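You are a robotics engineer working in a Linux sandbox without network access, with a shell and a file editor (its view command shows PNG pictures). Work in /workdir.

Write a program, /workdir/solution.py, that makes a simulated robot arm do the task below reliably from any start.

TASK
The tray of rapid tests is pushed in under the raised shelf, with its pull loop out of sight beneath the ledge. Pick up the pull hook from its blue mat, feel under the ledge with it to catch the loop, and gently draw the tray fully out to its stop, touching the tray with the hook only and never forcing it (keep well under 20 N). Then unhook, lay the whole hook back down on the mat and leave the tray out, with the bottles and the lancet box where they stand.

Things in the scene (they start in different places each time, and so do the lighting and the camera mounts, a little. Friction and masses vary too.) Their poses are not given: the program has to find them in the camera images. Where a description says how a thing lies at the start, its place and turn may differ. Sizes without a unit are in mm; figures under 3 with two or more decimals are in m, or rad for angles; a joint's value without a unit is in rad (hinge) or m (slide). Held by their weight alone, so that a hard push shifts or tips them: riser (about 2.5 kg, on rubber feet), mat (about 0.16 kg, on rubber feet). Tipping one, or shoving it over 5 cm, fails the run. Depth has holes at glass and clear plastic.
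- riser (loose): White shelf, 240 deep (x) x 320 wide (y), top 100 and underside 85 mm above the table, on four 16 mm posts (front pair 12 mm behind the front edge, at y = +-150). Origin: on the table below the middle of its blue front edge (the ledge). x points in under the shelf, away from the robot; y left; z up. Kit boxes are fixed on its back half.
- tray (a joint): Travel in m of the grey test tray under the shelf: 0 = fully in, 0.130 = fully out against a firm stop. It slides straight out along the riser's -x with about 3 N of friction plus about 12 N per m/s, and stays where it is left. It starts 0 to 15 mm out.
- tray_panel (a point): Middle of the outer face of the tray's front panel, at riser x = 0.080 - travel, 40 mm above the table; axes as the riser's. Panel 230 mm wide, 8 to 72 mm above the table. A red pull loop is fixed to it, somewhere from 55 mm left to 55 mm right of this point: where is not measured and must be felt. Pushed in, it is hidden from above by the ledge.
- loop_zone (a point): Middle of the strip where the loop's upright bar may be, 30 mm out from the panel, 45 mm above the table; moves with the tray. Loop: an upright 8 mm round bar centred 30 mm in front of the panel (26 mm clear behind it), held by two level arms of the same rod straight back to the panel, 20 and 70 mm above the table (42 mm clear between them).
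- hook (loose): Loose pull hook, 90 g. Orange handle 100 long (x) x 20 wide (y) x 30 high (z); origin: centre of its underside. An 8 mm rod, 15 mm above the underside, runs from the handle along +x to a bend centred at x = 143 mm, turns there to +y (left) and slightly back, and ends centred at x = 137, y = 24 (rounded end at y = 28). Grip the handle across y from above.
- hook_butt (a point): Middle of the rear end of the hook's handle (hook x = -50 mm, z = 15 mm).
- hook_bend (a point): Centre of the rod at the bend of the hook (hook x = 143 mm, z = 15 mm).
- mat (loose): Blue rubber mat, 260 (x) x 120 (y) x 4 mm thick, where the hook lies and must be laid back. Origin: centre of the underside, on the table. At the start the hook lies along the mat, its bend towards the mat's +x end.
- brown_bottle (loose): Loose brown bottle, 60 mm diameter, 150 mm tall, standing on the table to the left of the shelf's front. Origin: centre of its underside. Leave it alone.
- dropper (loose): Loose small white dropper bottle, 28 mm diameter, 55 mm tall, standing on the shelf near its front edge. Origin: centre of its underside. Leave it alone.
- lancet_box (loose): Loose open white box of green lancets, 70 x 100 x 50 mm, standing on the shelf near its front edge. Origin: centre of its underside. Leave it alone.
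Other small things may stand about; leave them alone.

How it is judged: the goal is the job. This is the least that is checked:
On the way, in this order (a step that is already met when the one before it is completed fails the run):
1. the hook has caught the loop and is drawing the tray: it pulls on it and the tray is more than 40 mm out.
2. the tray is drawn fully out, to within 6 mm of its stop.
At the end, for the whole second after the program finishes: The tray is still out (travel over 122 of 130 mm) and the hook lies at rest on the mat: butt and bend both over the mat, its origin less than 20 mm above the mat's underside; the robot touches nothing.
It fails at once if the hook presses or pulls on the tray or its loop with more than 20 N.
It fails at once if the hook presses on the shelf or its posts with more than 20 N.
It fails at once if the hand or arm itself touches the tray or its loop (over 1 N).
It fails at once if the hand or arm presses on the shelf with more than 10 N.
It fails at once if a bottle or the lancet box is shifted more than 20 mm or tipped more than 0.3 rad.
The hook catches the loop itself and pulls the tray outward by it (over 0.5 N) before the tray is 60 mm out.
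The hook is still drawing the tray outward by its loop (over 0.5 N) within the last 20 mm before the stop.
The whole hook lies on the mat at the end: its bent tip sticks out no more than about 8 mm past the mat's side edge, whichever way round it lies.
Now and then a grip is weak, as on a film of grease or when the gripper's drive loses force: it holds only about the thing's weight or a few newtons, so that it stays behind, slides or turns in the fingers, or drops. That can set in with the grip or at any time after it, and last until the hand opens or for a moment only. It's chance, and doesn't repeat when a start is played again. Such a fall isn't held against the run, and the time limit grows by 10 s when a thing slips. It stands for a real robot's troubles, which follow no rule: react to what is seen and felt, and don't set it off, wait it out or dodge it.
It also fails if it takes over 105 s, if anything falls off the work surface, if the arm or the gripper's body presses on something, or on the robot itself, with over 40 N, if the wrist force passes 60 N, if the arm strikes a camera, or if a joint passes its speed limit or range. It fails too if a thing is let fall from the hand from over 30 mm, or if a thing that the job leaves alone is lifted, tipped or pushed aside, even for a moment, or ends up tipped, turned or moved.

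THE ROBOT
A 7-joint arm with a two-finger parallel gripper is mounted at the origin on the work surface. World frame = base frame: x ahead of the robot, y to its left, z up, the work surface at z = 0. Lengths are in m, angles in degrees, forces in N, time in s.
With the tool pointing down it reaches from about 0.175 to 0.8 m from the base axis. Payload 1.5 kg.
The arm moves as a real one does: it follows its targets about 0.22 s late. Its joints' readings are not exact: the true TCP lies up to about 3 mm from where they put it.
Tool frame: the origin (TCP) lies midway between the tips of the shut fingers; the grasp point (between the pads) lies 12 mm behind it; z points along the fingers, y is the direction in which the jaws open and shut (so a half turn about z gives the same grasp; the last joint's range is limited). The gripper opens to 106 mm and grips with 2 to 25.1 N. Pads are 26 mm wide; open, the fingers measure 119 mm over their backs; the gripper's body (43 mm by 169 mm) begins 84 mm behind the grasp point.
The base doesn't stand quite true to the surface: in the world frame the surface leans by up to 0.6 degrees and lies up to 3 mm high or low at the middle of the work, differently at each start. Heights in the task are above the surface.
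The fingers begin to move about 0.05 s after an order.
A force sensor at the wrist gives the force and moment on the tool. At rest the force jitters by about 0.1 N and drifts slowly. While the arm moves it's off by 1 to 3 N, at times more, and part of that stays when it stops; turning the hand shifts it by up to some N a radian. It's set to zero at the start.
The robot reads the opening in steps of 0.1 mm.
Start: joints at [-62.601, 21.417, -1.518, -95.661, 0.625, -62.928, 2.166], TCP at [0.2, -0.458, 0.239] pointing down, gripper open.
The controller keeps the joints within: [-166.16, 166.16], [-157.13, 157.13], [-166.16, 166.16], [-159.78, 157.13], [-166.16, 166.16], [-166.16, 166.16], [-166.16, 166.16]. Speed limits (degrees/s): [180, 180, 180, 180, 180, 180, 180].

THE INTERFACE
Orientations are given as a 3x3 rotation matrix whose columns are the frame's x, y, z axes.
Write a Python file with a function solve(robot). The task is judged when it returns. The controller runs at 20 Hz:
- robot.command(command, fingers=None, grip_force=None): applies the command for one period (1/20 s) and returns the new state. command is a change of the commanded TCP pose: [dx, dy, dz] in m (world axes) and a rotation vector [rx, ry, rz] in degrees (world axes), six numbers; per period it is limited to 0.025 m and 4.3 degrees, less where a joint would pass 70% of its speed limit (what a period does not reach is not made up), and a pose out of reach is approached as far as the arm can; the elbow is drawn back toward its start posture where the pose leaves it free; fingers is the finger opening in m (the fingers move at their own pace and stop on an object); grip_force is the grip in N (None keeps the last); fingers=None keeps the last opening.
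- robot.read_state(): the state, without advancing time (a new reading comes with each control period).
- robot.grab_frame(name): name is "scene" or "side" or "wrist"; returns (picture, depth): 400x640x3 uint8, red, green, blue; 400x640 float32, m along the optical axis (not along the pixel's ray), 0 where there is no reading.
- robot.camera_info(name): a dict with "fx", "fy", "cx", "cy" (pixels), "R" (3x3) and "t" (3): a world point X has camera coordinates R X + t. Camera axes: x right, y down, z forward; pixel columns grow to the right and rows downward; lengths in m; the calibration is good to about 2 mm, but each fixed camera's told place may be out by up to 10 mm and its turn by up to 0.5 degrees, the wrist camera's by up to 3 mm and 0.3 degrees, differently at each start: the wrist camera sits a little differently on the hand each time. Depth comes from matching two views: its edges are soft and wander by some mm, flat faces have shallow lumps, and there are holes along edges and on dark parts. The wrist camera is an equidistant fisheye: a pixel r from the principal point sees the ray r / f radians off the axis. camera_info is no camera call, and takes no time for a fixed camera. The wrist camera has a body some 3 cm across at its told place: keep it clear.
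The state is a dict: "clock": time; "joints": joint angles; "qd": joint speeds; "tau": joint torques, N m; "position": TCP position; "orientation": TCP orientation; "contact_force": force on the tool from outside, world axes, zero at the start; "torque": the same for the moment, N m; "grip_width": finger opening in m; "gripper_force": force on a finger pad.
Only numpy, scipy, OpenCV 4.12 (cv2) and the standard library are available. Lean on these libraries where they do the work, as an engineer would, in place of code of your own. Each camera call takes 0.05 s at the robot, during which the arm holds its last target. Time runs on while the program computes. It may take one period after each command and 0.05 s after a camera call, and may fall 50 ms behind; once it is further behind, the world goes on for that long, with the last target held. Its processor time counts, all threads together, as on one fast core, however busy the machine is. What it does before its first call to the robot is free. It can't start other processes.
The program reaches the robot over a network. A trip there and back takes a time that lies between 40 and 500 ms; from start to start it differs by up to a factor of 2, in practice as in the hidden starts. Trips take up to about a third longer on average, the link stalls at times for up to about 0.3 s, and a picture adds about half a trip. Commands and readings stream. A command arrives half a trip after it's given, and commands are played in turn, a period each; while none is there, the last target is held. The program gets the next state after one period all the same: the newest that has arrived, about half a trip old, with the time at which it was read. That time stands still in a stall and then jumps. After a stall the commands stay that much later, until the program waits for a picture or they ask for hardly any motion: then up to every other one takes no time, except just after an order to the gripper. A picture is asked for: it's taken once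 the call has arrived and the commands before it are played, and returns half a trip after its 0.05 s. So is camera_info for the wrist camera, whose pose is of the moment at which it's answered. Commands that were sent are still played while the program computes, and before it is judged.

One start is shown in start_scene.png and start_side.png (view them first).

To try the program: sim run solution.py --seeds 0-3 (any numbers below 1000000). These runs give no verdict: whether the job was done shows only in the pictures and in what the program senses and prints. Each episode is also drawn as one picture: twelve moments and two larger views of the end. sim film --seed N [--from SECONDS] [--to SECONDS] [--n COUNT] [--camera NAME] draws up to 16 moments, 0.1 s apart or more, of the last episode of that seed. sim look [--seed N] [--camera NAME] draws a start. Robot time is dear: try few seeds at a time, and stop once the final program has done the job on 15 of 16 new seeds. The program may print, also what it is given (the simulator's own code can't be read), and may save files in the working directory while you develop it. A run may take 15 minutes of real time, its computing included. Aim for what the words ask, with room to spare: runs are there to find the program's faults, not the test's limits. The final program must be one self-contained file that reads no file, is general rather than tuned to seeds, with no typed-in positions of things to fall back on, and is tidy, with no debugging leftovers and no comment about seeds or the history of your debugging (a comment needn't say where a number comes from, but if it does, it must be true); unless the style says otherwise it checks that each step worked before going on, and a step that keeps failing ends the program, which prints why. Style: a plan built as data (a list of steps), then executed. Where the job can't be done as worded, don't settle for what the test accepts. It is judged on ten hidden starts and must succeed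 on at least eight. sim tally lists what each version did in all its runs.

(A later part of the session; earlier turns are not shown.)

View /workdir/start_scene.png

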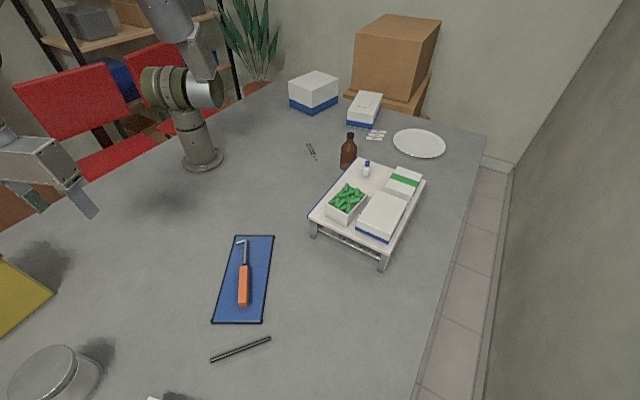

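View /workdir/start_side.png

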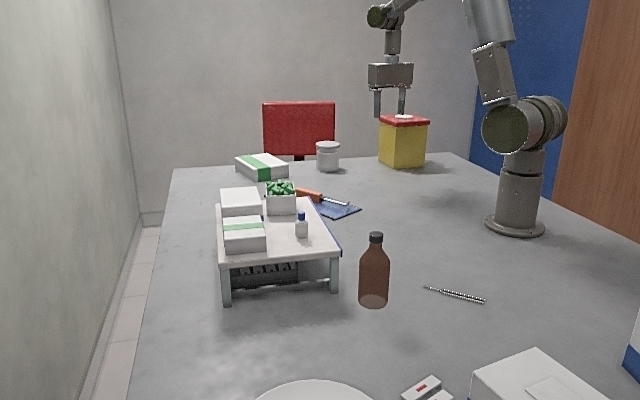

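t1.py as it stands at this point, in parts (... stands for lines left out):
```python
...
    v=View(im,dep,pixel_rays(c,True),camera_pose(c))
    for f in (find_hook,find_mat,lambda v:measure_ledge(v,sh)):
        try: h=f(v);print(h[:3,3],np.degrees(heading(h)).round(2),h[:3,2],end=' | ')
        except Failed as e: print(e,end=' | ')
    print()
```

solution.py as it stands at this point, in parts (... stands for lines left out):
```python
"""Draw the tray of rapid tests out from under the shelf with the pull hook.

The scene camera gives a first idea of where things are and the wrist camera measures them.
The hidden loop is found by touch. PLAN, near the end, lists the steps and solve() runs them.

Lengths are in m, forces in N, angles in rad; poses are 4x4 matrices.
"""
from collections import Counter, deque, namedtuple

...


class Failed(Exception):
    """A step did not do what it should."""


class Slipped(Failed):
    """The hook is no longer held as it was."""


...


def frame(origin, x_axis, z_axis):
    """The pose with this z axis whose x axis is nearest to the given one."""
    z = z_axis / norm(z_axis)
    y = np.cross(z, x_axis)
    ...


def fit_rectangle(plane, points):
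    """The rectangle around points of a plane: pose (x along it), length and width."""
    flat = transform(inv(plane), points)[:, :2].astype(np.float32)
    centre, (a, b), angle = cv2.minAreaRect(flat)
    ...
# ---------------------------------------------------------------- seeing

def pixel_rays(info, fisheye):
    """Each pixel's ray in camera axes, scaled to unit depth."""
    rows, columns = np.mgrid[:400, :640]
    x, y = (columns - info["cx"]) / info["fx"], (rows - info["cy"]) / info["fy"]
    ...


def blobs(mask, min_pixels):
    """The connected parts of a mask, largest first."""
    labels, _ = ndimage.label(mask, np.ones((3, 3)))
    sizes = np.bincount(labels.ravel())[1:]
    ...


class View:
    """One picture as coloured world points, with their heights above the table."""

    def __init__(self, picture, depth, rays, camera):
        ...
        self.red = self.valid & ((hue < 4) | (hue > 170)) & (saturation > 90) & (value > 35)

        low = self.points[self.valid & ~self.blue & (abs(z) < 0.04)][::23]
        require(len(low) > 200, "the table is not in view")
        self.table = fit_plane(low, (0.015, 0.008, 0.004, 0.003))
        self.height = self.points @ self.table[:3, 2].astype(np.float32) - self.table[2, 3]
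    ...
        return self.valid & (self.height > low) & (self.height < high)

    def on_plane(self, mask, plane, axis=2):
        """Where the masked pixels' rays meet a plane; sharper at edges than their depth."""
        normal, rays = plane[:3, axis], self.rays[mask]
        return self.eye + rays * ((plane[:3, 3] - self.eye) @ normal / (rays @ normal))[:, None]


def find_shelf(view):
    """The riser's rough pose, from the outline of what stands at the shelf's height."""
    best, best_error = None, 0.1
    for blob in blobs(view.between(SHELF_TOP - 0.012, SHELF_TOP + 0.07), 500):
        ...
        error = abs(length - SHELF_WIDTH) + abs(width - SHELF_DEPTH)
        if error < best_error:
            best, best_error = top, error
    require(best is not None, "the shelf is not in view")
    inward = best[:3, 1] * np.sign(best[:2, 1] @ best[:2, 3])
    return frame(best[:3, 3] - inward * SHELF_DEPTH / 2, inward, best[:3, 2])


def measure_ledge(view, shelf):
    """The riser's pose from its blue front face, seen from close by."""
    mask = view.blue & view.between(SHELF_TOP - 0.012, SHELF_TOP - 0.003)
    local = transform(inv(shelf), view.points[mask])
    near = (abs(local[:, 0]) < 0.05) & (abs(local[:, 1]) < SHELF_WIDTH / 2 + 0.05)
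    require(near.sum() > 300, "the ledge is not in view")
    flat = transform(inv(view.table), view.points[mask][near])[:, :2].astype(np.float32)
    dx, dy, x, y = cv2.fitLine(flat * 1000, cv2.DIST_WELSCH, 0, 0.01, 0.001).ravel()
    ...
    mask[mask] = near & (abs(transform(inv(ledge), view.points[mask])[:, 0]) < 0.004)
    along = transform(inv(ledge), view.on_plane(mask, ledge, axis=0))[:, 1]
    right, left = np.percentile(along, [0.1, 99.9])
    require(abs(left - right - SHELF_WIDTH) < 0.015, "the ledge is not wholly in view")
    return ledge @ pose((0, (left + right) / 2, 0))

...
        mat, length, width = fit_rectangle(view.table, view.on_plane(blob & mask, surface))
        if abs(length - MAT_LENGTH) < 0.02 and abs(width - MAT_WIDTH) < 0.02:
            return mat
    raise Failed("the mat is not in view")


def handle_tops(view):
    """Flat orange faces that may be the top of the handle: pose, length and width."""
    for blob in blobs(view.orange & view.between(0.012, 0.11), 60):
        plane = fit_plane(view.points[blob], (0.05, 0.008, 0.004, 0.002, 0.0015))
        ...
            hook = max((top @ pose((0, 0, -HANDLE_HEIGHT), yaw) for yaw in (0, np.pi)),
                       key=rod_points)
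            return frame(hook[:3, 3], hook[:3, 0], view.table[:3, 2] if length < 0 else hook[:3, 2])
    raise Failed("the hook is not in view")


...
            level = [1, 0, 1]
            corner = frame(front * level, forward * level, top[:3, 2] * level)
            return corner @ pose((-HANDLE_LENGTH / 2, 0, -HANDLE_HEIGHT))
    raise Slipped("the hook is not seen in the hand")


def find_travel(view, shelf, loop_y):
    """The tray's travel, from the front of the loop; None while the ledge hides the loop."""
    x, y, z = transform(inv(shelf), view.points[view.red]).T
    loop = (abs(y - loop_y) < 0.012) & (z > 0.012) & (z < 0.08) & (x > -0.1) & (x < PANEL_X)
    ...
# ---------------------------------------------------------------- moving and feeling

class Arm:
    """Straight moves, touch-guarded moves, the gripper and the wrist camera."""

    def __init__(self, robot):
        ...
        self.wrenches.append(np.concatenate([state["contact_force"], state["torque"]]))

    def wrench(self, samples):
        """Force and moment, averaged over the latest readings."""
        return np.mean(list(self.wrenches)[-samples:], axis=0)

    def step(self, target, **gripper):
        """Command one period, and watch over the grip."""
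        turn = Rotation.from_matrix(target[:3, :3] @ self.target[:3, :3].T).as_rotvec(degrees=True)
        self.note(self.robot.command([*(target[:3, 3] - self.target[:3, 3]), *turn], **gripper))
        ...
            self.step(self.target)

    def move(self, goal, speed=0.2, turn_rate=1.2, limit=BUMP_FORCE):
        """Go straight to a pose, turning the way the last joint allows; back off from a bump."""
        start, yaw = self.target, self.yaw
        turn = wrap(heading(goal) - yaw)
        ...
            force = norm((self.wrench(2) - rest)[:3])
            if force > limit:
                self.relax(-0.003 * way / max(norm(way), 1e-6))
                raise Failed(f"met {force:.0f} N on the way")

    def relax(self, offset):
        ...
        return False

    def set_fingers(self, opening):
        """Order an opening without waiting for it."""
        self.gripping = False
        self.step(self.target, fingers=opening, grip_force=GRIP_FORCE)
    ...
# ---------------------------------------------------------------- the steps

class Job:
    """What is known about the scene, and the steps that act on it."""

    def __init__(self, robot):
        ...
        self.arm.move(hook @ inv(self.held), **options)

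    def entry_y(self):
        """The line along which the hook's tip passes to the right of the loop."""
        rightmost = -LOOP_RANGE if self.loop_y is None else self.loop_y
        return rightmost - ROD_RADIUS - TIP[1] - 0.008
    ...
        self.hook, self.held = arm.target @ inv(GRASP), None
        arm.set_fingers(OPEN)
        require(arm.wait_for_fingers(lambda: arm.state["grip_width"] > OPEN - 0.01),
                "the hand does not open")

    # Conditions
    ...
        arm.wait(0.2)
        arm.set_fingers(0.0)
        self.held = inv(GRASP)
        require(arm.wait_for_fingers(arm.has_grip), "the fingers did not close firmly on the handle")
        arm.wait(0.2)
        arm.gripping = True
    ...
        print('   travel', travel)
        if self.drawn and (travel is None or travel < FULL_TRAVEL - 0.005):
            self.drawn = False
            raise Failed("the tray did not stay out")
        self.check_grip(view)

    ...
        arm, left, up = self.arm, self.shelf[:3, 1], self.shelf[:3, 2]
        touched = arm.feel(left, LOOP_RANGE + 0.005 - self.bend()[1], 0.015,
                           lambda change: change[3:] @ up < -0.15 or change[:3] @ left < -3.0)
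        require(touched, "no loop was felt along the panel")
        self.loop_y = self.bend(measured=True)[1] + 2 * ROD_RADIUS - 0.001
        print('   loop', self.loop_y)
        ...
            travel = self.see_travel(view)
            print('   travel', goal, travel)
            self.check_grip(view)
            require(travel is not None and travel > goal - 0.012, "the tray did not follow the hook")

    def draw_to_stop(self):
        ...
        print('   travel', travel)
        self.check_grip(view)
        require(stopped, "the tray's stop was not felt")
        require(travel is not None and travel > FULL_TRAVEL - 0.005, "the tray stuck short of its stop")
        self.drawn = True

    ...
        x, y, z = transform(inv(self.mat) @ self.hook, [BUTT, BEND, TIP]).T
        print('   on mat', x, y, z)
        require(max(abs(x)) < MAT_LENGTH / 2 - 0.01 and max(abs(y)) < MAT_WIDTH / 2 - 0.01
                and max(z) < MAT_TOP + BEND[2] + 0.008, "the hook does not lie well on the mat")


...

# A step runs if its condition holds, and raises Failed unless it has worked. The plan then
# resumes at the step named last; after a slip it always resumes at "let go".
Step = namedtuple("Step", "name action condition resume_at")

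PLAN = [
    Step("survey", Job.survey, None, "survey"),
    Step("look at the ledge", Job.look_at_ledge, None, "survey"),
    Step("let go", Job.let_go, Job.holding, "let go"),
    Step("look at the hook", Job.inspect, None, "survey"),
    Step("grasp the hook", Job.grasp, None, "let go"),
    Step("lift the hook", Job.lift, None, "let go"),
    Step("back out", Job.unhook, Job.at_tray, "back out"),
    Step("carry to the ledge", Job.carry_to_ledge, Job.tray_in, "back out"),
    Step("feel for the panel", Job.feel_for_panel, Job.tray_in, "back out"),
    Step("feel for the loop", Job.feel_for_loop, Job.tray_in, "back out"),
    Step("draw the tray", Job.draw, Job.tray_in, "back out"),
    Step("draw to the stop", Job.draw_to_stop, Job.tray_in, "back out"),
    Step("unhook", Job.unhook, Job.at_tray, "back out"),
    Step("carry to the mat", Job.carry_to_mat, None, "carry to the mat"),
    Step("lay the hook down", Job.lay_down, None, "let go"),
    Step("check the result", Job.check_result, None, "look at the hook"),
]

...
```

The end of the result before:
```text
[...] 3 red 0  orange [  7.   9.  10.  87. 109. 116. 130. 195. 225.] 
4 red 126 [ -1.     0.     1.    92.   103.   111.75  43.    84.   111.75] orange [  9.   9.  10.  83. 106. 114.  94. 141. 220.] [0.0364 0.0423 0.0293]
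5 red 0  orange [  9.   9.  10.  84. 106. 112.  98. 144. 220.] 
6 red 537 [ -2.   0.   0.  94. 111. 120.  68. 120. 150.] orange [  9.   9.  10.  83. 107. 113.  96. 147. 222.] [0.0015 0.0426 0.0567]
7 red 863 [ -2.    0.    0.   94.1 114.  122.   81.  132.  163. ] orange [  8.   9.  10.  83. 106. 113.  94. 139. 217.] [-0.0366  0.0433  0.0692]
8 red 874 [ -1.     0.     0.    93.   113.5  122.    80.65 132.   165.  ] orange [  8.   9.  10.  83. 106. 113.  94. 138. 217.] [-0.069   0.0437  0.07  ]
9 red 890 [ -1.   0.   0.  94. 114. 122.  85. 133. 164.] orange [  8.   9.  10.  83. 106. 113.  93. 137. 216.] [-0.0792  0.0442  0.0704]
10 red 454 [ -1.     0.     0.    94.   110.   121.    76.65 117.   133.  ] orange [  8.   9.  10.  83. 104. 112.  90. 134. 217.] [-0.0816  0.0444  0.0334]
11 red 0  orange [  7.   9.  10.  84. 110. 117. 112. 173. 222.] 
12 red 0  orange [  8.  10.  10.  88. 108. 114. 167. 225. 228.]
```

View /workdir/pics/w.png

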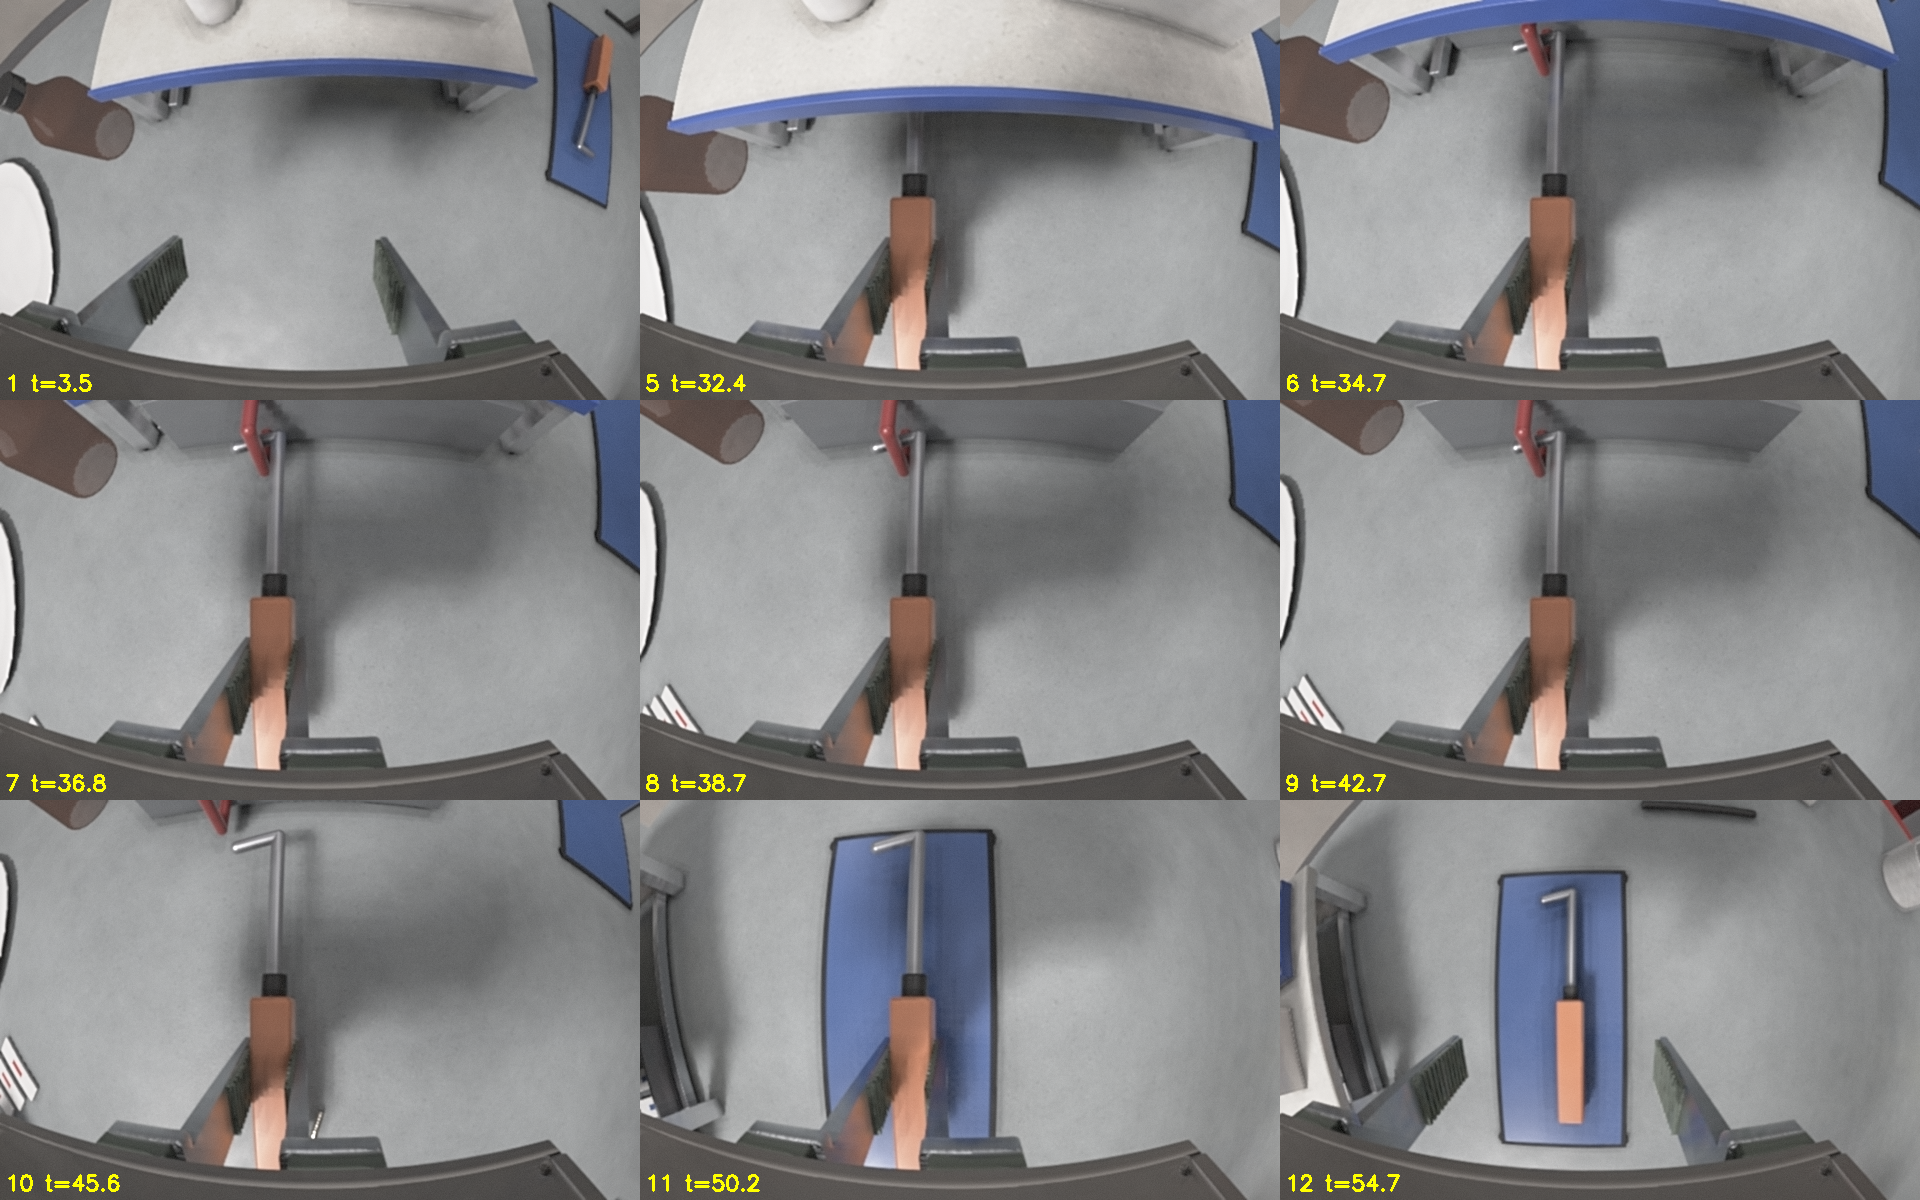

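```bash
cd /workdir; cat > solution.py <<'E'
"""Draw the tray of rapid tests out from under the shelf with the pull hook.

The scene camera gives a first idea of where things are and the wrist camera measures them.
The hidden loop is found by touch. PLAN, near the end, lists the steps and solve() runs them.

Lengths are in m, forces in N, angles in rad; poses are 4x4 matrices.
"""
from collections import Counter, deque, namedtuple

import cv2
import numpy as np
from numpy.linalg import inv, norm
from scipy import ndimage
from scipy.spatial.transform import Rotation

PERIOD = 0.05

# The shelf and its tray, in the riser's frame, with the tray fully in.
SHELF_DEPTH, SHELF_WIDTH, SHELF_TOP = 0.240, 0.320, 0.100
PANEL_X, BAR_X, LOOP_Z = 0.080, 0.050, 0.045
LOOP_RANGE = 0.055
FULL_TRAVEL, START_TRAVEL = 0.130, 0.015
TRAY_FRICTION = 3.0
ROD_RADIUS = 0.004                  # of the loop's rod and the hook's alike

# The hook, in its own frame, and its mat.
HANDLE_LENGTH, HANDLE_WIDTH, HANDLE_HEIGHT = 0.100, 0.020, 0.030
BUTT = np.array([-0.050, 0.0, 0.015])
BEND = np.array([0.143, 0.0, 0.015])
TIP = np.array([0.137, 0.028, 0.015])
CROOK = 0.0105                      # a caught bar's centre lies this far behind the bend
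MAT_LENGTH, MAT_WIDTH, MAT_TOP = 0.260, 0.120, 0.004

# How the job is done.
HAND_TILT = np.radians(15)          # leaning back keeps the camera off the shelf, the hook in view
GRASP_AT = (0.020, 0.0, 0.009)      # the TCP in the hook's frame
GRIP_FORCE = 25.0
WIDE_OPEN, OPEN = 0.106, 0.056
PANEL_GAP = 0.006                   # kept from the panel, this centres the hook behind the bar
BUMP_FORCE = 10.0
MAX_FAILURES = 3


class Failed(Exception):
    """A step did not do what it should."""


class Slipped(Failed):
    """The hook is no longer held as it was."""


def require(condition, complaint):
    if not condition:
        raise Failed(complaint)


def mm(length):
    return f"{length * 1000:.0f} mm"


# ---------------------------------------------------------------- geometry

def rigid(rotation, position):
    matrix = np.eye(4)
    matrix[:3, :3], matrix[:3, 3] = rotation, position
    return matrix


def pose(position=(0, 0, 0), yaw=0.0, pitch=0.0, roll=0.0):
    return rigid(Rotation.from_euler("ZYX", [yaw, pitch, roll]).as_matrix(), position)


def frame(origin, x_axis, z_axis):
    """The pose with this z axis whose x axis is nearest to the given one."""
    z = z_axis / norm(z_axis)
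    y = np.cross(z, x_axis)
    y /= norm(y)
    return rigid(np.column_stack([np.cross(y, z), y, z]), origin)


def transform(matrix, points):
    return np.asarray(points) @ matrix[:3, :3].T + matrix[:3, 3]


def shifted(matrix, offset):
    """The pose moved by an offset along the axes it is given in."""
    return rigid(matrix[:3, :3], matrix[:3, 3] + offset)


def turn_between(start, goal):
    """The rotation vector that takes one pose's orientation to the other's."""
    return Rotation.from_matrix(goal[:3, :3] @ start[:3, :3].T).as_rotvec()


def heading(matrix):
    return np.arctan2(matrix[1, 0], matrix[0, 0])


def bearing(matrix):
    return np.arctan2(matrix[1, 3], matrix[0, 3])


def wrap(angle):
    return (angle + np.pi) % (2 * np.pi) - np.pi


def fit_plane(points, tolerances, slopes=np.eye(2)):
    """A roughly level plane that may slope along the given directions, as a pose lying in it."""
    design = np.column_stack([points[:, :2] @ slopes.T, np.ones(len(points))])
    fit = np.append(np.zeros(len(slopes)), np.median(points[:, 2]))
    for tolerance in tolerances:
        near = abs(design @ fit - points[:, 2]) < tolerance
        if near.sum() > 20:
            fit = np.linalg.lstsq(design[near], points[near, 2], rcond=None)[0]
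    return frame((0, 0, fit[-1]), (1, 0, 0), np.append(-fit[:-1] @ slopes, 1))


def fit_rectangle(plane, points):
    """The rectangle around points of a plane: pose (x along it), length and width."""
    flat = transform(inv(plane), points)[:, :2].astype(np.float32)
    centre, (a, b), angle = cv2.minAreaRect(flat)
    yaw = np.radians(angle if a > b else angle + 90)
    return plane @ pose((*centre, 0), yaw), max(a, b), min(a, b)


GRASP = pose(GRASP_AT, pitch=-HAND_TILT, roll=np.pi)    # the tool in the hook's frame


# ---------------------------------------------------------------- seeing

def pixel_rays(info, fisheye):
    """Each pixel's ray in camera axes, scaled to unit depth."""
    rows, columns = np.mgrid[:400, :640]
    x, y = (columns - info["cx"]) / info["fx"], (rows - info["cy"]) / info["fy"]
    if fisheye:
        angle = np.maximum(np.hypot(x, y), 1e-9)
        x, y = x * np.tan(angle) / angle, y * np.tan(angle) / angle
    return np.dstack([x, y, np.ones_like(x)]).astype(np.float32)


def camera_pose(info):
    return inv(rigid(info["R"], info["t"]))


def blobs(mask, min_pixels):
    """The connected parts of a mask, largest first."""
    labels, _ = ndimage.label(mask, np.ones((3, 3)))
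    sizes = np.bincount(labels.ravel())[1:]
    return [labels == i + 1 for i in np.argsort(-sizes) if sizes[i] >= min_pixels]


class View:
    """One picture as coloured world points, with their heights above the table."""

    def __init__(self, picture, depth, rays, camera):
        self.eye = camera[:3, 3].astype(np.float32)
        self.rays = rays @ camera[:3, :3].T.astype(np.float32)
        self.points = self.eye + self.rays * depth[..., None]
        x, y, z = np.moveaxis(self.points, 2, 0)
        self.valid = (depth > 0) & (x > 0.1) & (np.hypot(x, y) < 1.0)

        hue, saturation, value = cv2.split(cv2.cvtColor(picture, cv2.COLOR_RGB2HSV))
        self.blue = self.valid & (hue > 100) & (hue < 125) & (saturation > 55) & (value > 45)
        self.orange = self.valid & (hue > 4) & (hue < 19) & (saturation > 65) & (value > 60)
        self.red = self.valid & ((hue < 4) | (hue > 170)) & (saturation > 75) & (value > 35)

        low = self.points[self.valid & ~self.blue & (abs(z) < 0.04)][::23]
        require(len(low) > 200, "the table is not in view")
        self.table = fit_plane(low, (0.015, 0.008, 0.004, 0.003))
        self.height = self.points @ self.table[:3, 2].astype(np.float32) - self.table[2, 3]

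    def between(self, low, high):
        return self.valid & (self.height > low) & (self.height < high)

    def on_plane(self, mask, plane, axis=2):
        """Where the masked pixels' rays meet a plane; sharper at edges than their depth."""
        normal, rays = plane[:3, axis], self.rays[mask]
        return self.eye + rays * ((plane[:3, 3] - self.eye) @ normal / (rays @ normal))[:, None]


def find_shelf(view):
    """The riser's rough pose, from the outline of what stands at the shelf's height."""
    best, best_error = None, 0.12
    for blob in blobs(view.between(SHELF_TOP - 0.012, SHELF_TOP + 0.07), 500):
        top, length, width = fit_rectangle(view.table, view.points[blob])
        error = abs(length - SHELF_WIDTH) + abs(width - SHELF_DEPTH)
        if error < best_error:
            best, best_error = top, error
    require(best is not None, "the shelf is not in view")
    inward = best[:3, 1] * np.sign(best[:2, 1] @ best[:2, 3])
    return frame(best[:3, 3] - inward * SHELF_DEPTH / 2, inward, best[:3, 2])


def measure_ledge(view, shelf):
    """The riser's pose from its blue front face, seen from close by."""
    mask = view.blue & view.between(SHELF_TOP - 0.012, SHELF_TOP - 0.003)
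    local = transform(inv(shelf), view.points[mask])
    near = (abs(local[:, 0]) < 0.06) & (abs(local[:, 1]) < SHELF_WIDTH / 2 + 0.06)
    require(near.sum() > 300, "the ledge is not in view")
    flat = transform(inv(view.table), view.points[mask][near])[:, :2].astype(np.float32)
    dx, dy, x, y = cv2.fitLine(flat * 1000, cv2.DIST_WELSCH, 0, 0.01, 0.001).ravel()
    ledge = view.table @ pose((x / 1000, y / 1000, 0), np.arctan2(dx, -dy))
    if ledge[:3, 0] @ shelf[:3, 0] < 0:
        ledge = ledge @ pose(yaw=np.pi)
    mask[mask] = near & (abs(transform(inv(ledge), view.points[mask])[:, 0]) < 0.004)
    along = transform(inv(ledge), view.on_plane(mask, ledge, axis=0))[:, 1]
    right, left = np.percentile(along, [0.1, 99.9])
    require(abs(left - right - SHELF_WIDTH) < 0.015, "the ledge is not wholly in view")
    return ledge @ pose((0, (left + right) / 2, 0))


def find_mat(view):
    """The pose of the mat's underside, or None; its x axis may point either way."""
    surface = view.table @ pose((0, 0, MAT_TOP))
    level = view.between(MAT_TOP / 2, MAT_TOP + 0.005)
    # Where glare has washed out the blue, the mat's thickness alone may still outline it.
    for mask in (level & view.blue, level & ndimage.binary_opening(level, iterations=3)):
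        bridged = cv2.morphologyEx(mask.astype(np.uint8), cv2.MORPH_CLOSE, np.ones((9, 9)))
        for blob in blobs(bridged, 2000):
            mat, length, width = fit_rectangle(view.table, view.on_plane(blob & mask, surface))
            if abs(length - MAT_LENGTH) < 0.02 and abs(width - MAT_WIDTH) < 0.02:
                return mat
    return None


def handle_tops(view):
    """Flat orange faces that may be the top of the handle: pose, length and width."""
    for blob in blobs(view.orange & view.between(0.012, 0.11), 60):
        points = view.points[blob]
        lengthwise = np.linalg.eigh(np.cov(points[:, :2].T))[1][:, 1:].T
        noise = max(0.002, 0.006 * norm(points[0] - view.eye))
        plane = fit_plane(points, (0.02, 0.008, 2 * noise, noise, noise), lengthwise)
        on_top = abs(transform(inv(plane), points)[:, 2]) < 1.5 * noise
        if on_top.sum() > 30:
            yield fit_rectangle(plane, view.on_plane(blob, plane)[on_top])


def find_hook(view):
    """The hook's pose as it lies, or None. The handle gives its line, the rod its direction."""
    raised = view.points[view.between(0.008, 0.06)]

    def rod_points(hook):
        x, y, z = transform(inv(hook), raised).T
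        return np.sum((x > 0.06) & (x < BEND[0]) & (abs(y) < 0.008) & (abs(z - BEND[2]) < 0.008))

    for top, length, width in handle_tops(view):
        if abs(length - HANDLE_LENGTH) < 0.02 and width < HANDLE_WIDTH + 0.015:
            return max((top @ pose((0, 0, -HANDLE_HEIGHT), yaw) for yaw in (0, np.pi)),
                       key=rod_points)
    return None


def find_held_hook(view, tool):
    """The hook in the tool's frame, or None. The pads leave it free only to slide and pitch."""
    in_plane = np.array([1, 0, 1])
    for top, length, _ in handle_tops(view):
        top = inv(tool) @ top
        if length > 0.03 and abs(top[1, 3]) < 0.01:
            forward = top[:3, 0] * np.sign(top[0, 0])
            front = top[:3, 3] + forward * length / 2
            edge = frame(front * in_plane, forward * in_plane, top[:3, 2] * in_plane)
            return edge @ pose((-HANDLE_LENGTH / 2, 0, -HANDLE_HEIGHT))
    return None


def find_travel(view, shelf, loop_y):
    """The tray's travel, from the front of the loop; None while the ledge hides the loop."""
    red = view.red & ~ndimage.binary_dilation(ndimage.binary_opening(view.orange), iterations=4)
    x, y, z = transform(inv(shelf), view.points[red]).T
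    loop = (abs(y - loop_y) < 0.012) & (z > 0.012) & (z < 0.08) & (x > -0.1) & (x < PANEL_X)
    if loop.sum() < 30:
        return None
    return BAR_X - ROD_RADIUS - np.percentile(x[loop], 3)


# ---------------------------------------------------------------- moving and feeling

class Arm:
    """Straight moves, touch-guarded moves, the gripper and the wrist camera."""

    def __init__(self, robot):
        self.robot = robot
        info = robot.camera_info("wrist")
        self.states = deque([robot.read_state()], maxlen=60)
        self.rays = pixel_rays(info, fisheye=True)
        self.camera = inv(self.tool) @ camera_pose(info)
        self.target = self.tool
        self.yaw = heading(self.target)     # not wrapped, so it tells how the wrist is wound
        self.gripping = False

    @property
    def state(self):
        return self.states[-1]

    @property
    def tool(self):
        return rigid(self.state["orientation"], self.state["position"])

    def wrench(self, samples):
        """Force and moment, averaged over the latest readings."""
        latest = list(self.states)[-samples:]
        return np.mean([[*s["contact_force"], *s["torque"]] for s in latest], axis=0)

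    def has_grip(self):
        return (abs(self.state["grip_width"] - HANDLE_WIDTH) < 0.005
                and self.state["gripper_force"] > 0.4 * GRIP_FORCE)

    def step(self, target, **gripper):
        """Command one period, and watch over the grip."""
        way, turn = target[:3, 3] - self.target[:3, 3], turn_between(self.target, target)
        state = self.robot.command([*way, *np.degrees(turn)], **gripper)
        if state["clock"] > self.state["clock"]:
            self.states.append(state)
        self.yaw += wrap(heading(target) - self.yaw)
        self.target = target
        if self.gripping and not self.has_grip():
            self.gripping = False
            raise Slipped(f"the grip went to {state['gripper_force']:.0f} N "
                          f"at an opening of {mm(state['grip_width'])}")

    def wait_for(self, condition, seconds):
        for _ in range(round(seconds / PERIOD)):
            self.step(self.target)
            if condition():
                return True
        return False

    def settle(self):
        """Wait until the last command has had time to act and the arm stands still."""
        earliest = self.state["clock"] + 0.55

        def still():
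            return (self.state["clock"] > earliest and len(self.states) > 4
                    and norm(self.state["position"] - self.states[-4]["position"]) < 0.0005)

        self.wait_for(still, 2.0)

    def move(self, goal, speed=0.2, turn_rate=1.2):
        """Go straight to a pose, turning the way the last joint allows; back off from a bump."""
        start, yaw = self.target, self.yaw
        turn = wrap(heading(goal) - yaw)
        winding = yaw + turn - bearing(goal)
        if abs(turn) > 0.5 and abs(winding) > np.radians(178):
            turn -= np.sign(winding) * 2 * np.pi
        tilt = turn_between(pose(yaw=-yaw) @ start, pose(yaw=-yaw - turn) @ goal)
        lean = Rotation.from_matrix((pose(yaw=-yaw) @ start)[:3, :3])
        way = goal[:3, 3] - start[:3, 3]
        wrist_turn = max(abs(turn), abs(turn - bearing(goal) + bearing(start)), norm(tilt))
        periods = int(max(norm(way) / speed, wrist_turn / turn_rate) / PERIOD) + 1
        progress = np.cumsum(np.convolve(np.ones(periods), np.ones(6)))
        rest = self.wrench(4)
        for share in progress / progress[-1]:
            rotation = (Rotation.from_euler("z", yaw + share * turn)
                        * Rotation.from_rotvec(share * tilt) * lean)
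            self.step(rigid(rotation.as_matrix(), start[:3, 3] + share * way))
            force = norm((self.wrench(2) - rest)[:3])
            if force > BUMP_FORCE:
                self.back_off(-0.003 * way / max(norm(way), 1e-6))
                raise Failed(f"met {force:.0f} N on the way")

    def back_off(self, offset):
        """Take the target back at once to where the arm was last read, plus an offset."""
        goal = self.tool[:3, 3] + offset
        while norm(way := goal - self.target[:3, 3]) > 1e-6:
            self.step(shifted(self.target, way * min(1, 0.012 / norm(way))))

    def feel(self, direction, distance, speed, touched):
        """Creep along until touched(change of wrench) holds, and tell whether it did.

        The target waits whenever it gets far ahead of the readings, so that a slow link
        cannot make the arm press on.
        """
        start, rest = self.target, self.wrench(4)
        lead, gone = 0.5 * speed + 0.0025, 0.0
        for _ in range(round((2 * distance / speed + 1.5) / PERIOD)):
            reached = (self.tool[:3, 3] - start[:3, 3]) @ direction
            if reached > distance - 0.001:
                break
            gone = min(gone + speed * PERIOD, distance, max(gone, reached + lead))
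            self.step(shifted(start, direction * gone))
            if touched(self.wrench(2) - rest):
                return True
        return False

    def set_fingers(self, opening):
        """Order an opening without waiting for it."""
        self.gripping = False
        self.step(self.target, fingers=opening, grip_force=GRIP_FORCE)

    def look(self, free=True):
        """A wrist view at rest. If a free arm stands off its target, the record is corrected."""
        self.settle()
        picture, depth = self.robot.grab_frame("wrist")
        self.states.append(self.robot.read_state())
        if free and (norm(self.tool[:3, 3] - self.target[:3, 3]) > 0.002
                     or norm(turn_between(self.target, self.tool)) > 0.007):
            self.target = self.tool
        return View(picture, depth, self.rays, self.tool @ self.camera)


# ---------------------------------------------------------------- the steps

class Job:
    """What is known about the scene, and the steps that act on it."""

    def __init__(self, robot):
        self.robot = robot
        self.arm = Arm(robot)
        self.shelf = self.mat = None
        self.hook = None            # the hook in the world, as last seen lying or let go
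        self.held = None            # the hook in the tool's frame, while it is held
        self.loop_y = None          # where along the panel the loop was felt
        self.unloaded = None        # the wrench with the hook in the loop, touching nothing
        self.travel = START_TRAVEL  # how far out the tray may be
        self.drawn = False

    # Places for the hook's bend, in the riser's frame

    def bend(self, tool=None):
        """Where the bend is with the tool at a pose, by default at its target."""
        tool = self.arm.target if tool is None else tool
        return transform(inv(self.shelf) @ tool @ self.held, BEND)

    def entry_y(self):
        """The line along which the hook's tip passes to the right of the loop."""
        rightmost = -LOOP_RANGE if self.loop_y is None else self.loop_y
        return rightmost - ROD_RADIUS - TIP[1] - 0.008

    def panel_x(self):
        """Just touching the panel."""
        return PANEL_X - self.travel - ROD_RADIUS

    def clear_x(self):
        """Clear in front of both the ledge and the loop."""
        return min(0.0, BAR_X - self.travel) - 0.025

    def hook_at(self, x, y):
        """The hook's world pose with its bend here, level at the loop's height, pointing in."""
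        return self.shelf @ pose(np.array([x, y, LOOP_Z]) - BEND)

    def hook_on_mat(self):
        """The hook's world pose in the middle of the mat, pointing away from the robot."""
        mat = min((self.mat, self.mat @ pose(yaw=np.pi)),
                  key=lambda m: abs(wrap(heading(m) - bearing(m))))
        middle = (BUTT[0] + BEND[0] + ROD_RADIUS) / 2, (TIP[1] - HANDLE_WIDTH / 2) / 2
        return mat @ pose((-middle[0], -middle[1], MAT_TOP))

    # Parts of steps

    def move_bend(self, x, y, speed):
        self.arm.move(self.hook_at(x, y) @ inv(self.held), speed)

    def carry(self, hook):
        """Carry the hook low to a pose, turning it only where it swings clear of the shelf."""
        start = inv(self.shelf) @ self.arm.target
        goal = inv(self.shelf) @ hook @ inv(self.held)
        turning_x = self.clear_x() - (BEND[0] - GRASP_AT[0]) - 0.015
        route = [shifted(end, (turning_x - end[0, 3], 0, 0))
                 for end in (start, goal) if end[0, 3] > turning_x + 0.005]
        for waypoint in route + [goal]:
            self.arm.move(self.shelf @ waypoint)

    def set_down(self, height):
        """Lower the hook, now this high above the table, until it rests; open the hand."""
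        arm, up = self.arm, self.shelf[:3, 2]
        hover = min(height, MAT_TOP + 0.005)
        if height > hover:
            arm.move(shifted(arm.target, (hover - height) * up), speed=0.05)
            arm.settle()
        rested = arm.feel(-up, max(hover, 0) + 0.002, 0.005, lambda change: change[:3] @ up > 1.5)
        self.open_hand()
        return rested

    def open_hand(self):
        arm = self.arm
        arm.set_fingers(OPEN)
        require(arm.wait_for(lambda: arm.state["grip_width"] > OPEN - 0.01, 2.0),
                "the hand does not open")
        self.held = None

    def look_from_above(self, height):
        """Rise, go over the hook's last known place and look down on it."""
        arm = self.arm
        above = pose((*self.hook[:2, 3], height), heading(self.hook)) @ GRASP
        arm.move(shifted(arm.target, (0, 0, max(0, above[2, 3] - arm.target[2, 3]))), speed=0.25)
        arm.set_fingers(WIDE_OPEN)
        arm.move(above, speed=0.3)
        return arm.look()

    def scene_view(self):
        info = self.robot.camera_info("scene")
        picture, depth = self.robot.grab_frame("scene")
        return View(picture, depth, pixel_rays(info, fisheye=False), camera_pose(info))

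    def see_travel(self, view):
        """Read the travel off a view, once the loop has been felt and if it is in sight."""
        travel = None if self.loop_y is None else find_travel(view, self.shelf, self.loop_y)
        if travel is not None:
            self.travel = np.clip(travel, 0, FULL_TRAVEL)
        return travel

    def check_grip(self, view):
        """Measure the hook in the hand, where it must not have moved."""
        held = find_held_hook(view, self.arm.tool)
        if held is None:
            raise Slipped("the hook is not seen in the hand")
        change = inv(self.held) @ held
        slide, _, rise = transform(change, BEND) - BEND
        self.held = held
        if abs(slide) > 0.007 or abs(rise) > 0.008 or abs(change[2, 3]) > 0.006:
            raise Slipped(f"the hook moved in the fingers: {mm(slide)} forward, "
                          f"its handle {mm(change[2, 3])} and its bend {mm(rise)} up")

    # Conditions

    def hook_lost(self):
        return self.hook is None

    def holding(self):
        return self.held is not None

    def not_drawn(self):
        return not self.drawn

    def at_tray(self):
        x, y, _ = self.bend()
        pointing_in = abs(heading(inv(self.shelf) @ self.arm.target)) < 0.5
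        return pointing_in and x > self.clear_x() + 0.005 and abs(y) < SHELF_WIDTH / 2

    # Steps

    def spot_shelf(self):
        shelf = find_shelf(self.scene_view())
        self.shelf = pose((*shelf[:2, 3], 0), heading(shelf))

    def spot_hook(self):
        self.hook = find_hook(self.scene_view())
        require(self.hook is not None, "the scene camera does not see the hook")

    def look_at_ledge(self):
        viewpoint = pose((-0.11, 0.02, 0.10), pitch=-HAND_TILT, roll=np.pi)
        self.arm.move(self.shelf @ viewpoint, speed=0.35)
        self.shelf = measure_ledge(self.arm.look(), self.shelf)

    def let_go(self):
        """After a slip: put down what is left in the fingers, so as to grasp it anew."""
        arm = self.arm
        arm.gripping = False
        self.hook = arm.tool @ self.held
        held = find_held_hook(arm.look(free=False), arm.tool)
        if arm.state["grip_width"] < ROD_RADIUS:
            self.open_hand()
            return
        held = self.held if held is None else held
        self.hook = arm.tool @ held
        gripped = np.clip(inv(held)[0, 3], -HANDLE_LENGTH / 2, HANDLE_LENGTH / 2)
        self.set_down(transform(inv(self.shelf) @ self.hook, (gripped, 0, 0))[2])

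    def look_at_hook(self):
        close_by = norm(self.arm.target[:2, 3] - self.hook[:2, 3]) < 0.05
        for height in (0.10 if close_by else 0.18, 0.24):
            view = self.look_from_above(height)
            hook = find_hook(view)
            if self.mat is None:
                self.mat = find_mat(view)
            if hook is not None and self.mat is not None:
                break
        self.hook = hook
        require(hook is not None, "the hook is not in view")
        require(self.mat is not None, "the mat is not in view")
        self.see_travel(view)

    def grasp(self):
        arm = self.arm
        goal = pose(self.hook[:3, 3], heading(self.hook), -np.arcsin(self.hook[2, 0])) @ GRASP
        arm.set_fingers(OPEN)
        arm.move(shifted(goal, (0, 0, 0.04)))
        arm.move(goal, speed=0.07)
        arm.settle()
        arm.set_fingers(0.0)
        self.held = inv(GRASP)
        require(arm.wait_for(arm.has_grip, 1.5), "the fingers did not close firmly on the handle")
        arm.settle()
        arm.gripping = True

    def lift(self):
        hook = inv(self.shelf) @ self.arm.target @ self.held
        level = self.shelf @ pose((*hook[:2, 3], LOOP_Z - BEND[2]), heading(hook))
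        self.arm.move(level @ inv(self.held), speed=0.06)
        self.check_grip(self.arm.look())

    def unhook(self):
        """Off the bar, out of the loop to the right, and back until clear."""
        x, y, _ = self.bend()
        if y > self.entry_y():
            if self.loop_y is not None and x > BAR_X - self.travel:
                x = self.panel_x() - PANEL_GAP
                self.move_bend(x, y, speed=0.03)
            y = self.entry_y()
            self.move_bend(x, y, speed=0.04)
            self.arm.settle()
        self.move_bend(self.clear_x(), y, speed=0.1)
        view = self.arm.look()
        travel = self.see_travel(view)
        self.check_grip(view)
        if self.drawn:
            self.drawn = travel is not None and travel > FULL_TRAVEL - 0.005
            require(self.drawn, "the tray did not stay out")
            return f"the tray stands {mm(travel)} out"

    def carry_to_ledge(self):
        self.carry(self.hook_at(self.clear_x(), self.entry_y()))
        self.check_grip(self.arm.look())

    def feel_for_panel(self):
        arm, inward, y = self.arm, self.shelf[:3, 0], self.entry_y()
        self.move_bend(self.panel_x() - 0.008, y, speed=0.08)
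        arm.settle()
        # Stopping just short of a tray that is fully in, the hook never meets its inner stop.
        fully_in = PANEL_X - ROD_RADIUS - 0.002
        deepest = min(fully_in, self.panel_x() + START_TRAVEL + 0.005)
        touched = arm.feel(inward, deepest - self.bend()[0], 0.008,
                           lambda change: change[:3] @ inward < -1.5)
        if touched:
            arm.back_off(-0.003 * inward)
            arm.settle()
            reached = max(self.bend(rigid(s["orientation"], s["position"]))[0] for s in arm.states)
            self.travel = max(0.0, PANEL_X - ROD_RADIUS - reached)
        else:
            self.travel = PANEL_X - ROD_RADIUS - deepest - 0.002
            require(deepest == fully_in, "the panel was not where expected")
        self.move_bend(self.panel_x() - PANEL_GAP, y, speed=0.03)
        self.check_grip(arm.look(free=False))
        return f"the tray is {mm(self.travel)} out"

    def feel_for_loop(self):
        """Slide left along the panel until the bar meets the hook's shaft."""
        arm, left, up = self.arm, self.shelf[:3, 1], self.shelf[:3, 2]
        touched = arm.feel(left, LOOP_RANGE + 0.002 - self.bend()[1], 0.014,
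                           lambda change: change[3:] @ up < -0.13 or change[:3] @ left < -3.0)
        contact = self.bend(arm.tool)[1]
        arm.back_off(-0.003 * left)
        self.check_grip(arm.look(free=False))
        require(touched, "no loop was felt along the panel")
        self.loop_y = contact + 2 * ROD_RADIUS - 0.001
        self.unloaded = arm.wrench(4)
        return f"the loop is at y = {mm(self.loop_y)}"

    def draw(self):
        """Pull in stages, making sure each time that the tray follows and the grip holds."""
        y = self.bend()[1]
        for stage in (0.045, 0.085, FULL_TRAVEL - 0.009):
            if stage < self.travel:
                continue
            self.move_bend(BAR_X + CROOK - stage, y, speed=0.035)
            view = self.arm.look(free=False)
            travel = self.see_travel(view)
            self.check_grip(view)
            if travel is None or travel < stage - 0.012:
                self.travel += START_TRAVEL
                self.loop_y = None
                raise Failed("the tray did not follow the hook")

    def draw_to_stop(self):
        arm, outward = self.arm, -self.shelf[:3, 0]
        pull = -(arm.wrench(4) - self.unloaded)[:3] @ outward
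        rise = max(0.0, TRAY_FRICTION - pull) + 3.0
        beyond = self.bend()[0] - (BAR_X + CROOK - FULL_TRAVEL) + 0.009
        stopped = arm.feel(outward, beyond, 0.004, lambda change: change[:3] @ outward < -rise)
        arm.back_off(-0.003 * outward)
        view = arm.look(free=False)
        travel = self.see_travel(view)
        self.drawn = stopped and travel is not None and travel > FULL_TRAVEL - 0.005
        self.check_grip(view)
        require(self.drawn, "the tray stuck short of its stop" if stopped else "no stop was felt")
        return f"the stop is at {mm(travel)}"

    def carry_to_mat(self):
        self.carry(self.hook_on_mat() @ pose((0, 0, LOOP_Z - BEND[2] - MAT_TOP)))
        self.check_grip(self.arm.look())

    def lay_down(self):
        self.hook = self.hook_on_mat()
        self.set_down(LOOP_Z - BEND[2])

    def check_result(self):
        hook = find_hook(self.look_from_above(0.10))
        require(hook is not None, "the hook is not in view")
        self.hook = hook
        x, y, z = transform(inv(self.mat) @ hook, [BUTT, BEND, TIP]).T
        margin = min(MAT_LENGTH / 2 - max(abs(x)), MAT_WIDTH / 2 - max(abs(y)))
        require(margin > 0.012 and max(z) < MAT_TOP + BEND[2] + 0.01,
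                "the hook does not lie well on the mat")
        return f"the hook lies {mm(margin)} inside the mat's edge"


# ---------------------------------------------------------------- the plan

# A step runs if it has no condition or its condition holds, and raises Failed unless it has
# worked. The plan then goes back to the step named in resume_at, or after a slip to "let go".
Step = namedtuple("Step", "name action condition resume_at")

PLAN = [
    Step("spot the shelf",     Job.spot_shelf,     None,          "spot the shelf"),
    Step("spot the hook",      Job.spot_hook,      None,          "spot the hook"),
    Step("look at the ledge",  Job.look_at_ledge,  None,          "look at the ledge"),
    Step("let go",             Job.let_go,         Job.holding,   "let go"),
    Step("spot the lost hook", Job.spot_hook,      Job.hook_lost, "spot the lost hook"),
    Step("look at the hook",   Job.look_at_hook,   None,          "spot the lost hook"),
    Step("grasp the hook",     Job.grasp,          None,          "let go"),
    Step("lift the hook",      Job.lift,           None,          "let go"),
    Step("back out",           Job.unhook,         Job.at_tray,   "back out"),
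    Step("carry to the ledge", Job.carry_to_ledge, Job.not_drawn, "back out"),
    Step("feel for the panel", Job.feel_for_panel, Job.not_drawn, "back out"),
    Step("feel for the loop",  Job.feel_for_loop,  Job.not_drawn, "back out"),
    Step("draw the tray",      Job.draw,           Job.not_drawn, "back out"),
    Step("draw to the stop",   Job.draw_to_stop,   Job.not_drawn, "back out"),
    Step("unhook",             Job.unhook,         Job.at_tray,   "back out"),
    Step("carry to the mat",   Job.carry_to_mat,   None,          "carry to the mat"),
    Step("lay the hook down",  Job.lay_down,       None,          "let go"),
    Step("check the result",   Job.check_result,   None,          "look at the hook"),
]


def solve(robot):
    job = Job(robot)
    names = [step.name for step in PLAN]
    failures = Counter()
    index = 0
    while index < len(PLAN):
        step = PLAN[index]
        index += 1
        if step.condition and not step.condition(job):
            continue
        try:
            outcome = step.action(job) or "done"
        except Failed as failure:
            outcome = f"FAILED, {failure}"
            failures[step.name] += 1
            index = names.index("let go" if isinstance(failure, Slipped) else step.resume_at)
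        print(f"{job.arm.state['clock']:5.1f} s  {step.name}: {outcome}")
        if failures[step.name] >= MAX_FAILURES:
            print(f"Giving up: '{step.name}' has failed {MAX_FAILURES} times.")
            return
    print("Finished: the tray is out and the hook is back on its mat.")
E
python3 - <<'E'
s=open('/workdir/wrap.txt').read()
s=s.replace("    print('key',r.key)\n","""    i0=0; out=[]
    for m,n in zip(r.marks,r.marks[1:]+[('',len(r.log))]):
        F=[norm(s['contact_force']) for _,s in r.log[m[1]:n[1]]]
        if F and max(F)>4: out.append('%s %.1f'%(m[0],max(F)))
    Q=np.array([s['joints'] for _,s in r.log]); print('key',r.key,'|',', '.join(out),'| q',Q.min(0).round(),Q.max(0).round())
""")
open('/workdir/wrap.txt','w').write(s)
E
sed -i 's/except Failed as e: print(e,end/except (Failed,TypeError) as e: print(e,end/' t1.py; python3 t1.py
```

```text
[0.6632 0.0039 0.0092] 16.0 [ 0.5471 -0.1766  0.0099] -46.0 [(0.107, 0.018)] 0.02235889434814453
[0.5729 0.1483 0.0016] -1.0 [ 0.4614 -0.204   0.0029] -46.0 [(0.103, 0.018)] 0.015239715576171875
[ 0.6226  0.1149 -0.0021] 9.0 [ 0.4444 -0.3383 -0.0003] -52.0 [(0.1, 0.02)] 0.013945579528808594
[ 0.6247 -0.0062  0.0029] 2.0 [ 0.4482 -0.1484  0.0041] -55.0 [(0.102, 0.018)] 0.014751672744750977
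[ 0.6402  0.0713 -0.0092] -0.0 [ 0.5207 -0.2675 -0.0034] 144.0 [(0.105, 0.016)] 0.01614689826965332
[0.604  0.0969 0.0034] 23.0 [ 0.6117 -0.1901  0.0041] 130.0 [(0.105, 0.017)] 0.015072107315063477
[ 0.5563  0.1538 -0.0076] -1.0 [ 0.4392 -0.2977 -0.0018] -76.0 [(0.103, 0.023)] 0.01535487174987793
[ 0.6108  0.0036 -0.0096] 8.0 [ 0.5074 -0.2332 -0.0054] -31.0 [(0.101, 0.021)] 0.013759374618530273
[ 0.5903 -0.0256  0.0058] -18.0 [ 0.4373 -0.3026  0.0067] -66.0 [(0.1, 0.02)] 0.013870716094970703
[ 0.6     0.0831 -0.0026] -27.0 [ 0.4259 -0.2103 -0.0031] -66.0 [(0.102, 0.023)] 0.013645410537719727
[0.6105 0.0386 0.0088] -2.0 [ 0.5438 -0.3459  0.0128] 113.0 [(0.098, 0.021)] 0.013573169708251953
[0.602  0.1365 0.0006] 23.0 [ 0.4554 -0.3447  0.0044] 130.0 [(0.103, 0.022)] 0.014333009719848633
[ 0.6065  0.1607 -0.0042] -1.0 [ 0.497  -0.2365 -0.0018] -55.0 [(0.105, 0.016)] 0.01531076431274414
[0.6397 0.1415 0.0149] -25.0 [ 0.5688 -0.2427  0.0153] 119.0 [(0.096, 0.018)] 0.013794422149658203
[ 0.5681 -0.2389  0.0046] 120.88 [ 0.002  -0.0034  1.    ] | [ 0.5385 -0.1914  0.0005] 138.66 [ 0.     -0.0041  1.    ] | the ledge is not in view | 
[ 0.5751 -0.2325  0.0044] 120.03 [ 0.0001 -0.0002  1.    ] | [ 0.5444 -0.1897  0.0007] 138.84 [-0.0033 -0.0059  1.    ] | [0.6443 0.1424 0.003 ] -23.96 [-0.0033 -0.0059  1.    ] | 
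[ 0.5761 -0.2309  0.0041] 120.73 [-0.0002  0.0003  1.    ] | [ 0.5447 -0.1891  0.0007] 138.77 [-0.004  -0.0065  1.    ] | [0.6442 0.1432 0.0032] -23.96 [-0.004  -0.0065  1.    ] | 
'NoneType' object is not subscriptable | [ 0.5441 -0.1899  0.0005] 139.23 [-0.0028 -0.0055  1.    ] | [0.6427 0.1419 0.0026] -23.82 [-0.0028 -0.0055  1.    ] | 
[ 0.5722 -0.2431  0.0036] 120.7 [-0.0001  0.0002  1.    ] | [ 0.5405 -0.195  -0.0008] 138.69 [0.0021 0.0013 1.    ] | the ledge is not in view |
```

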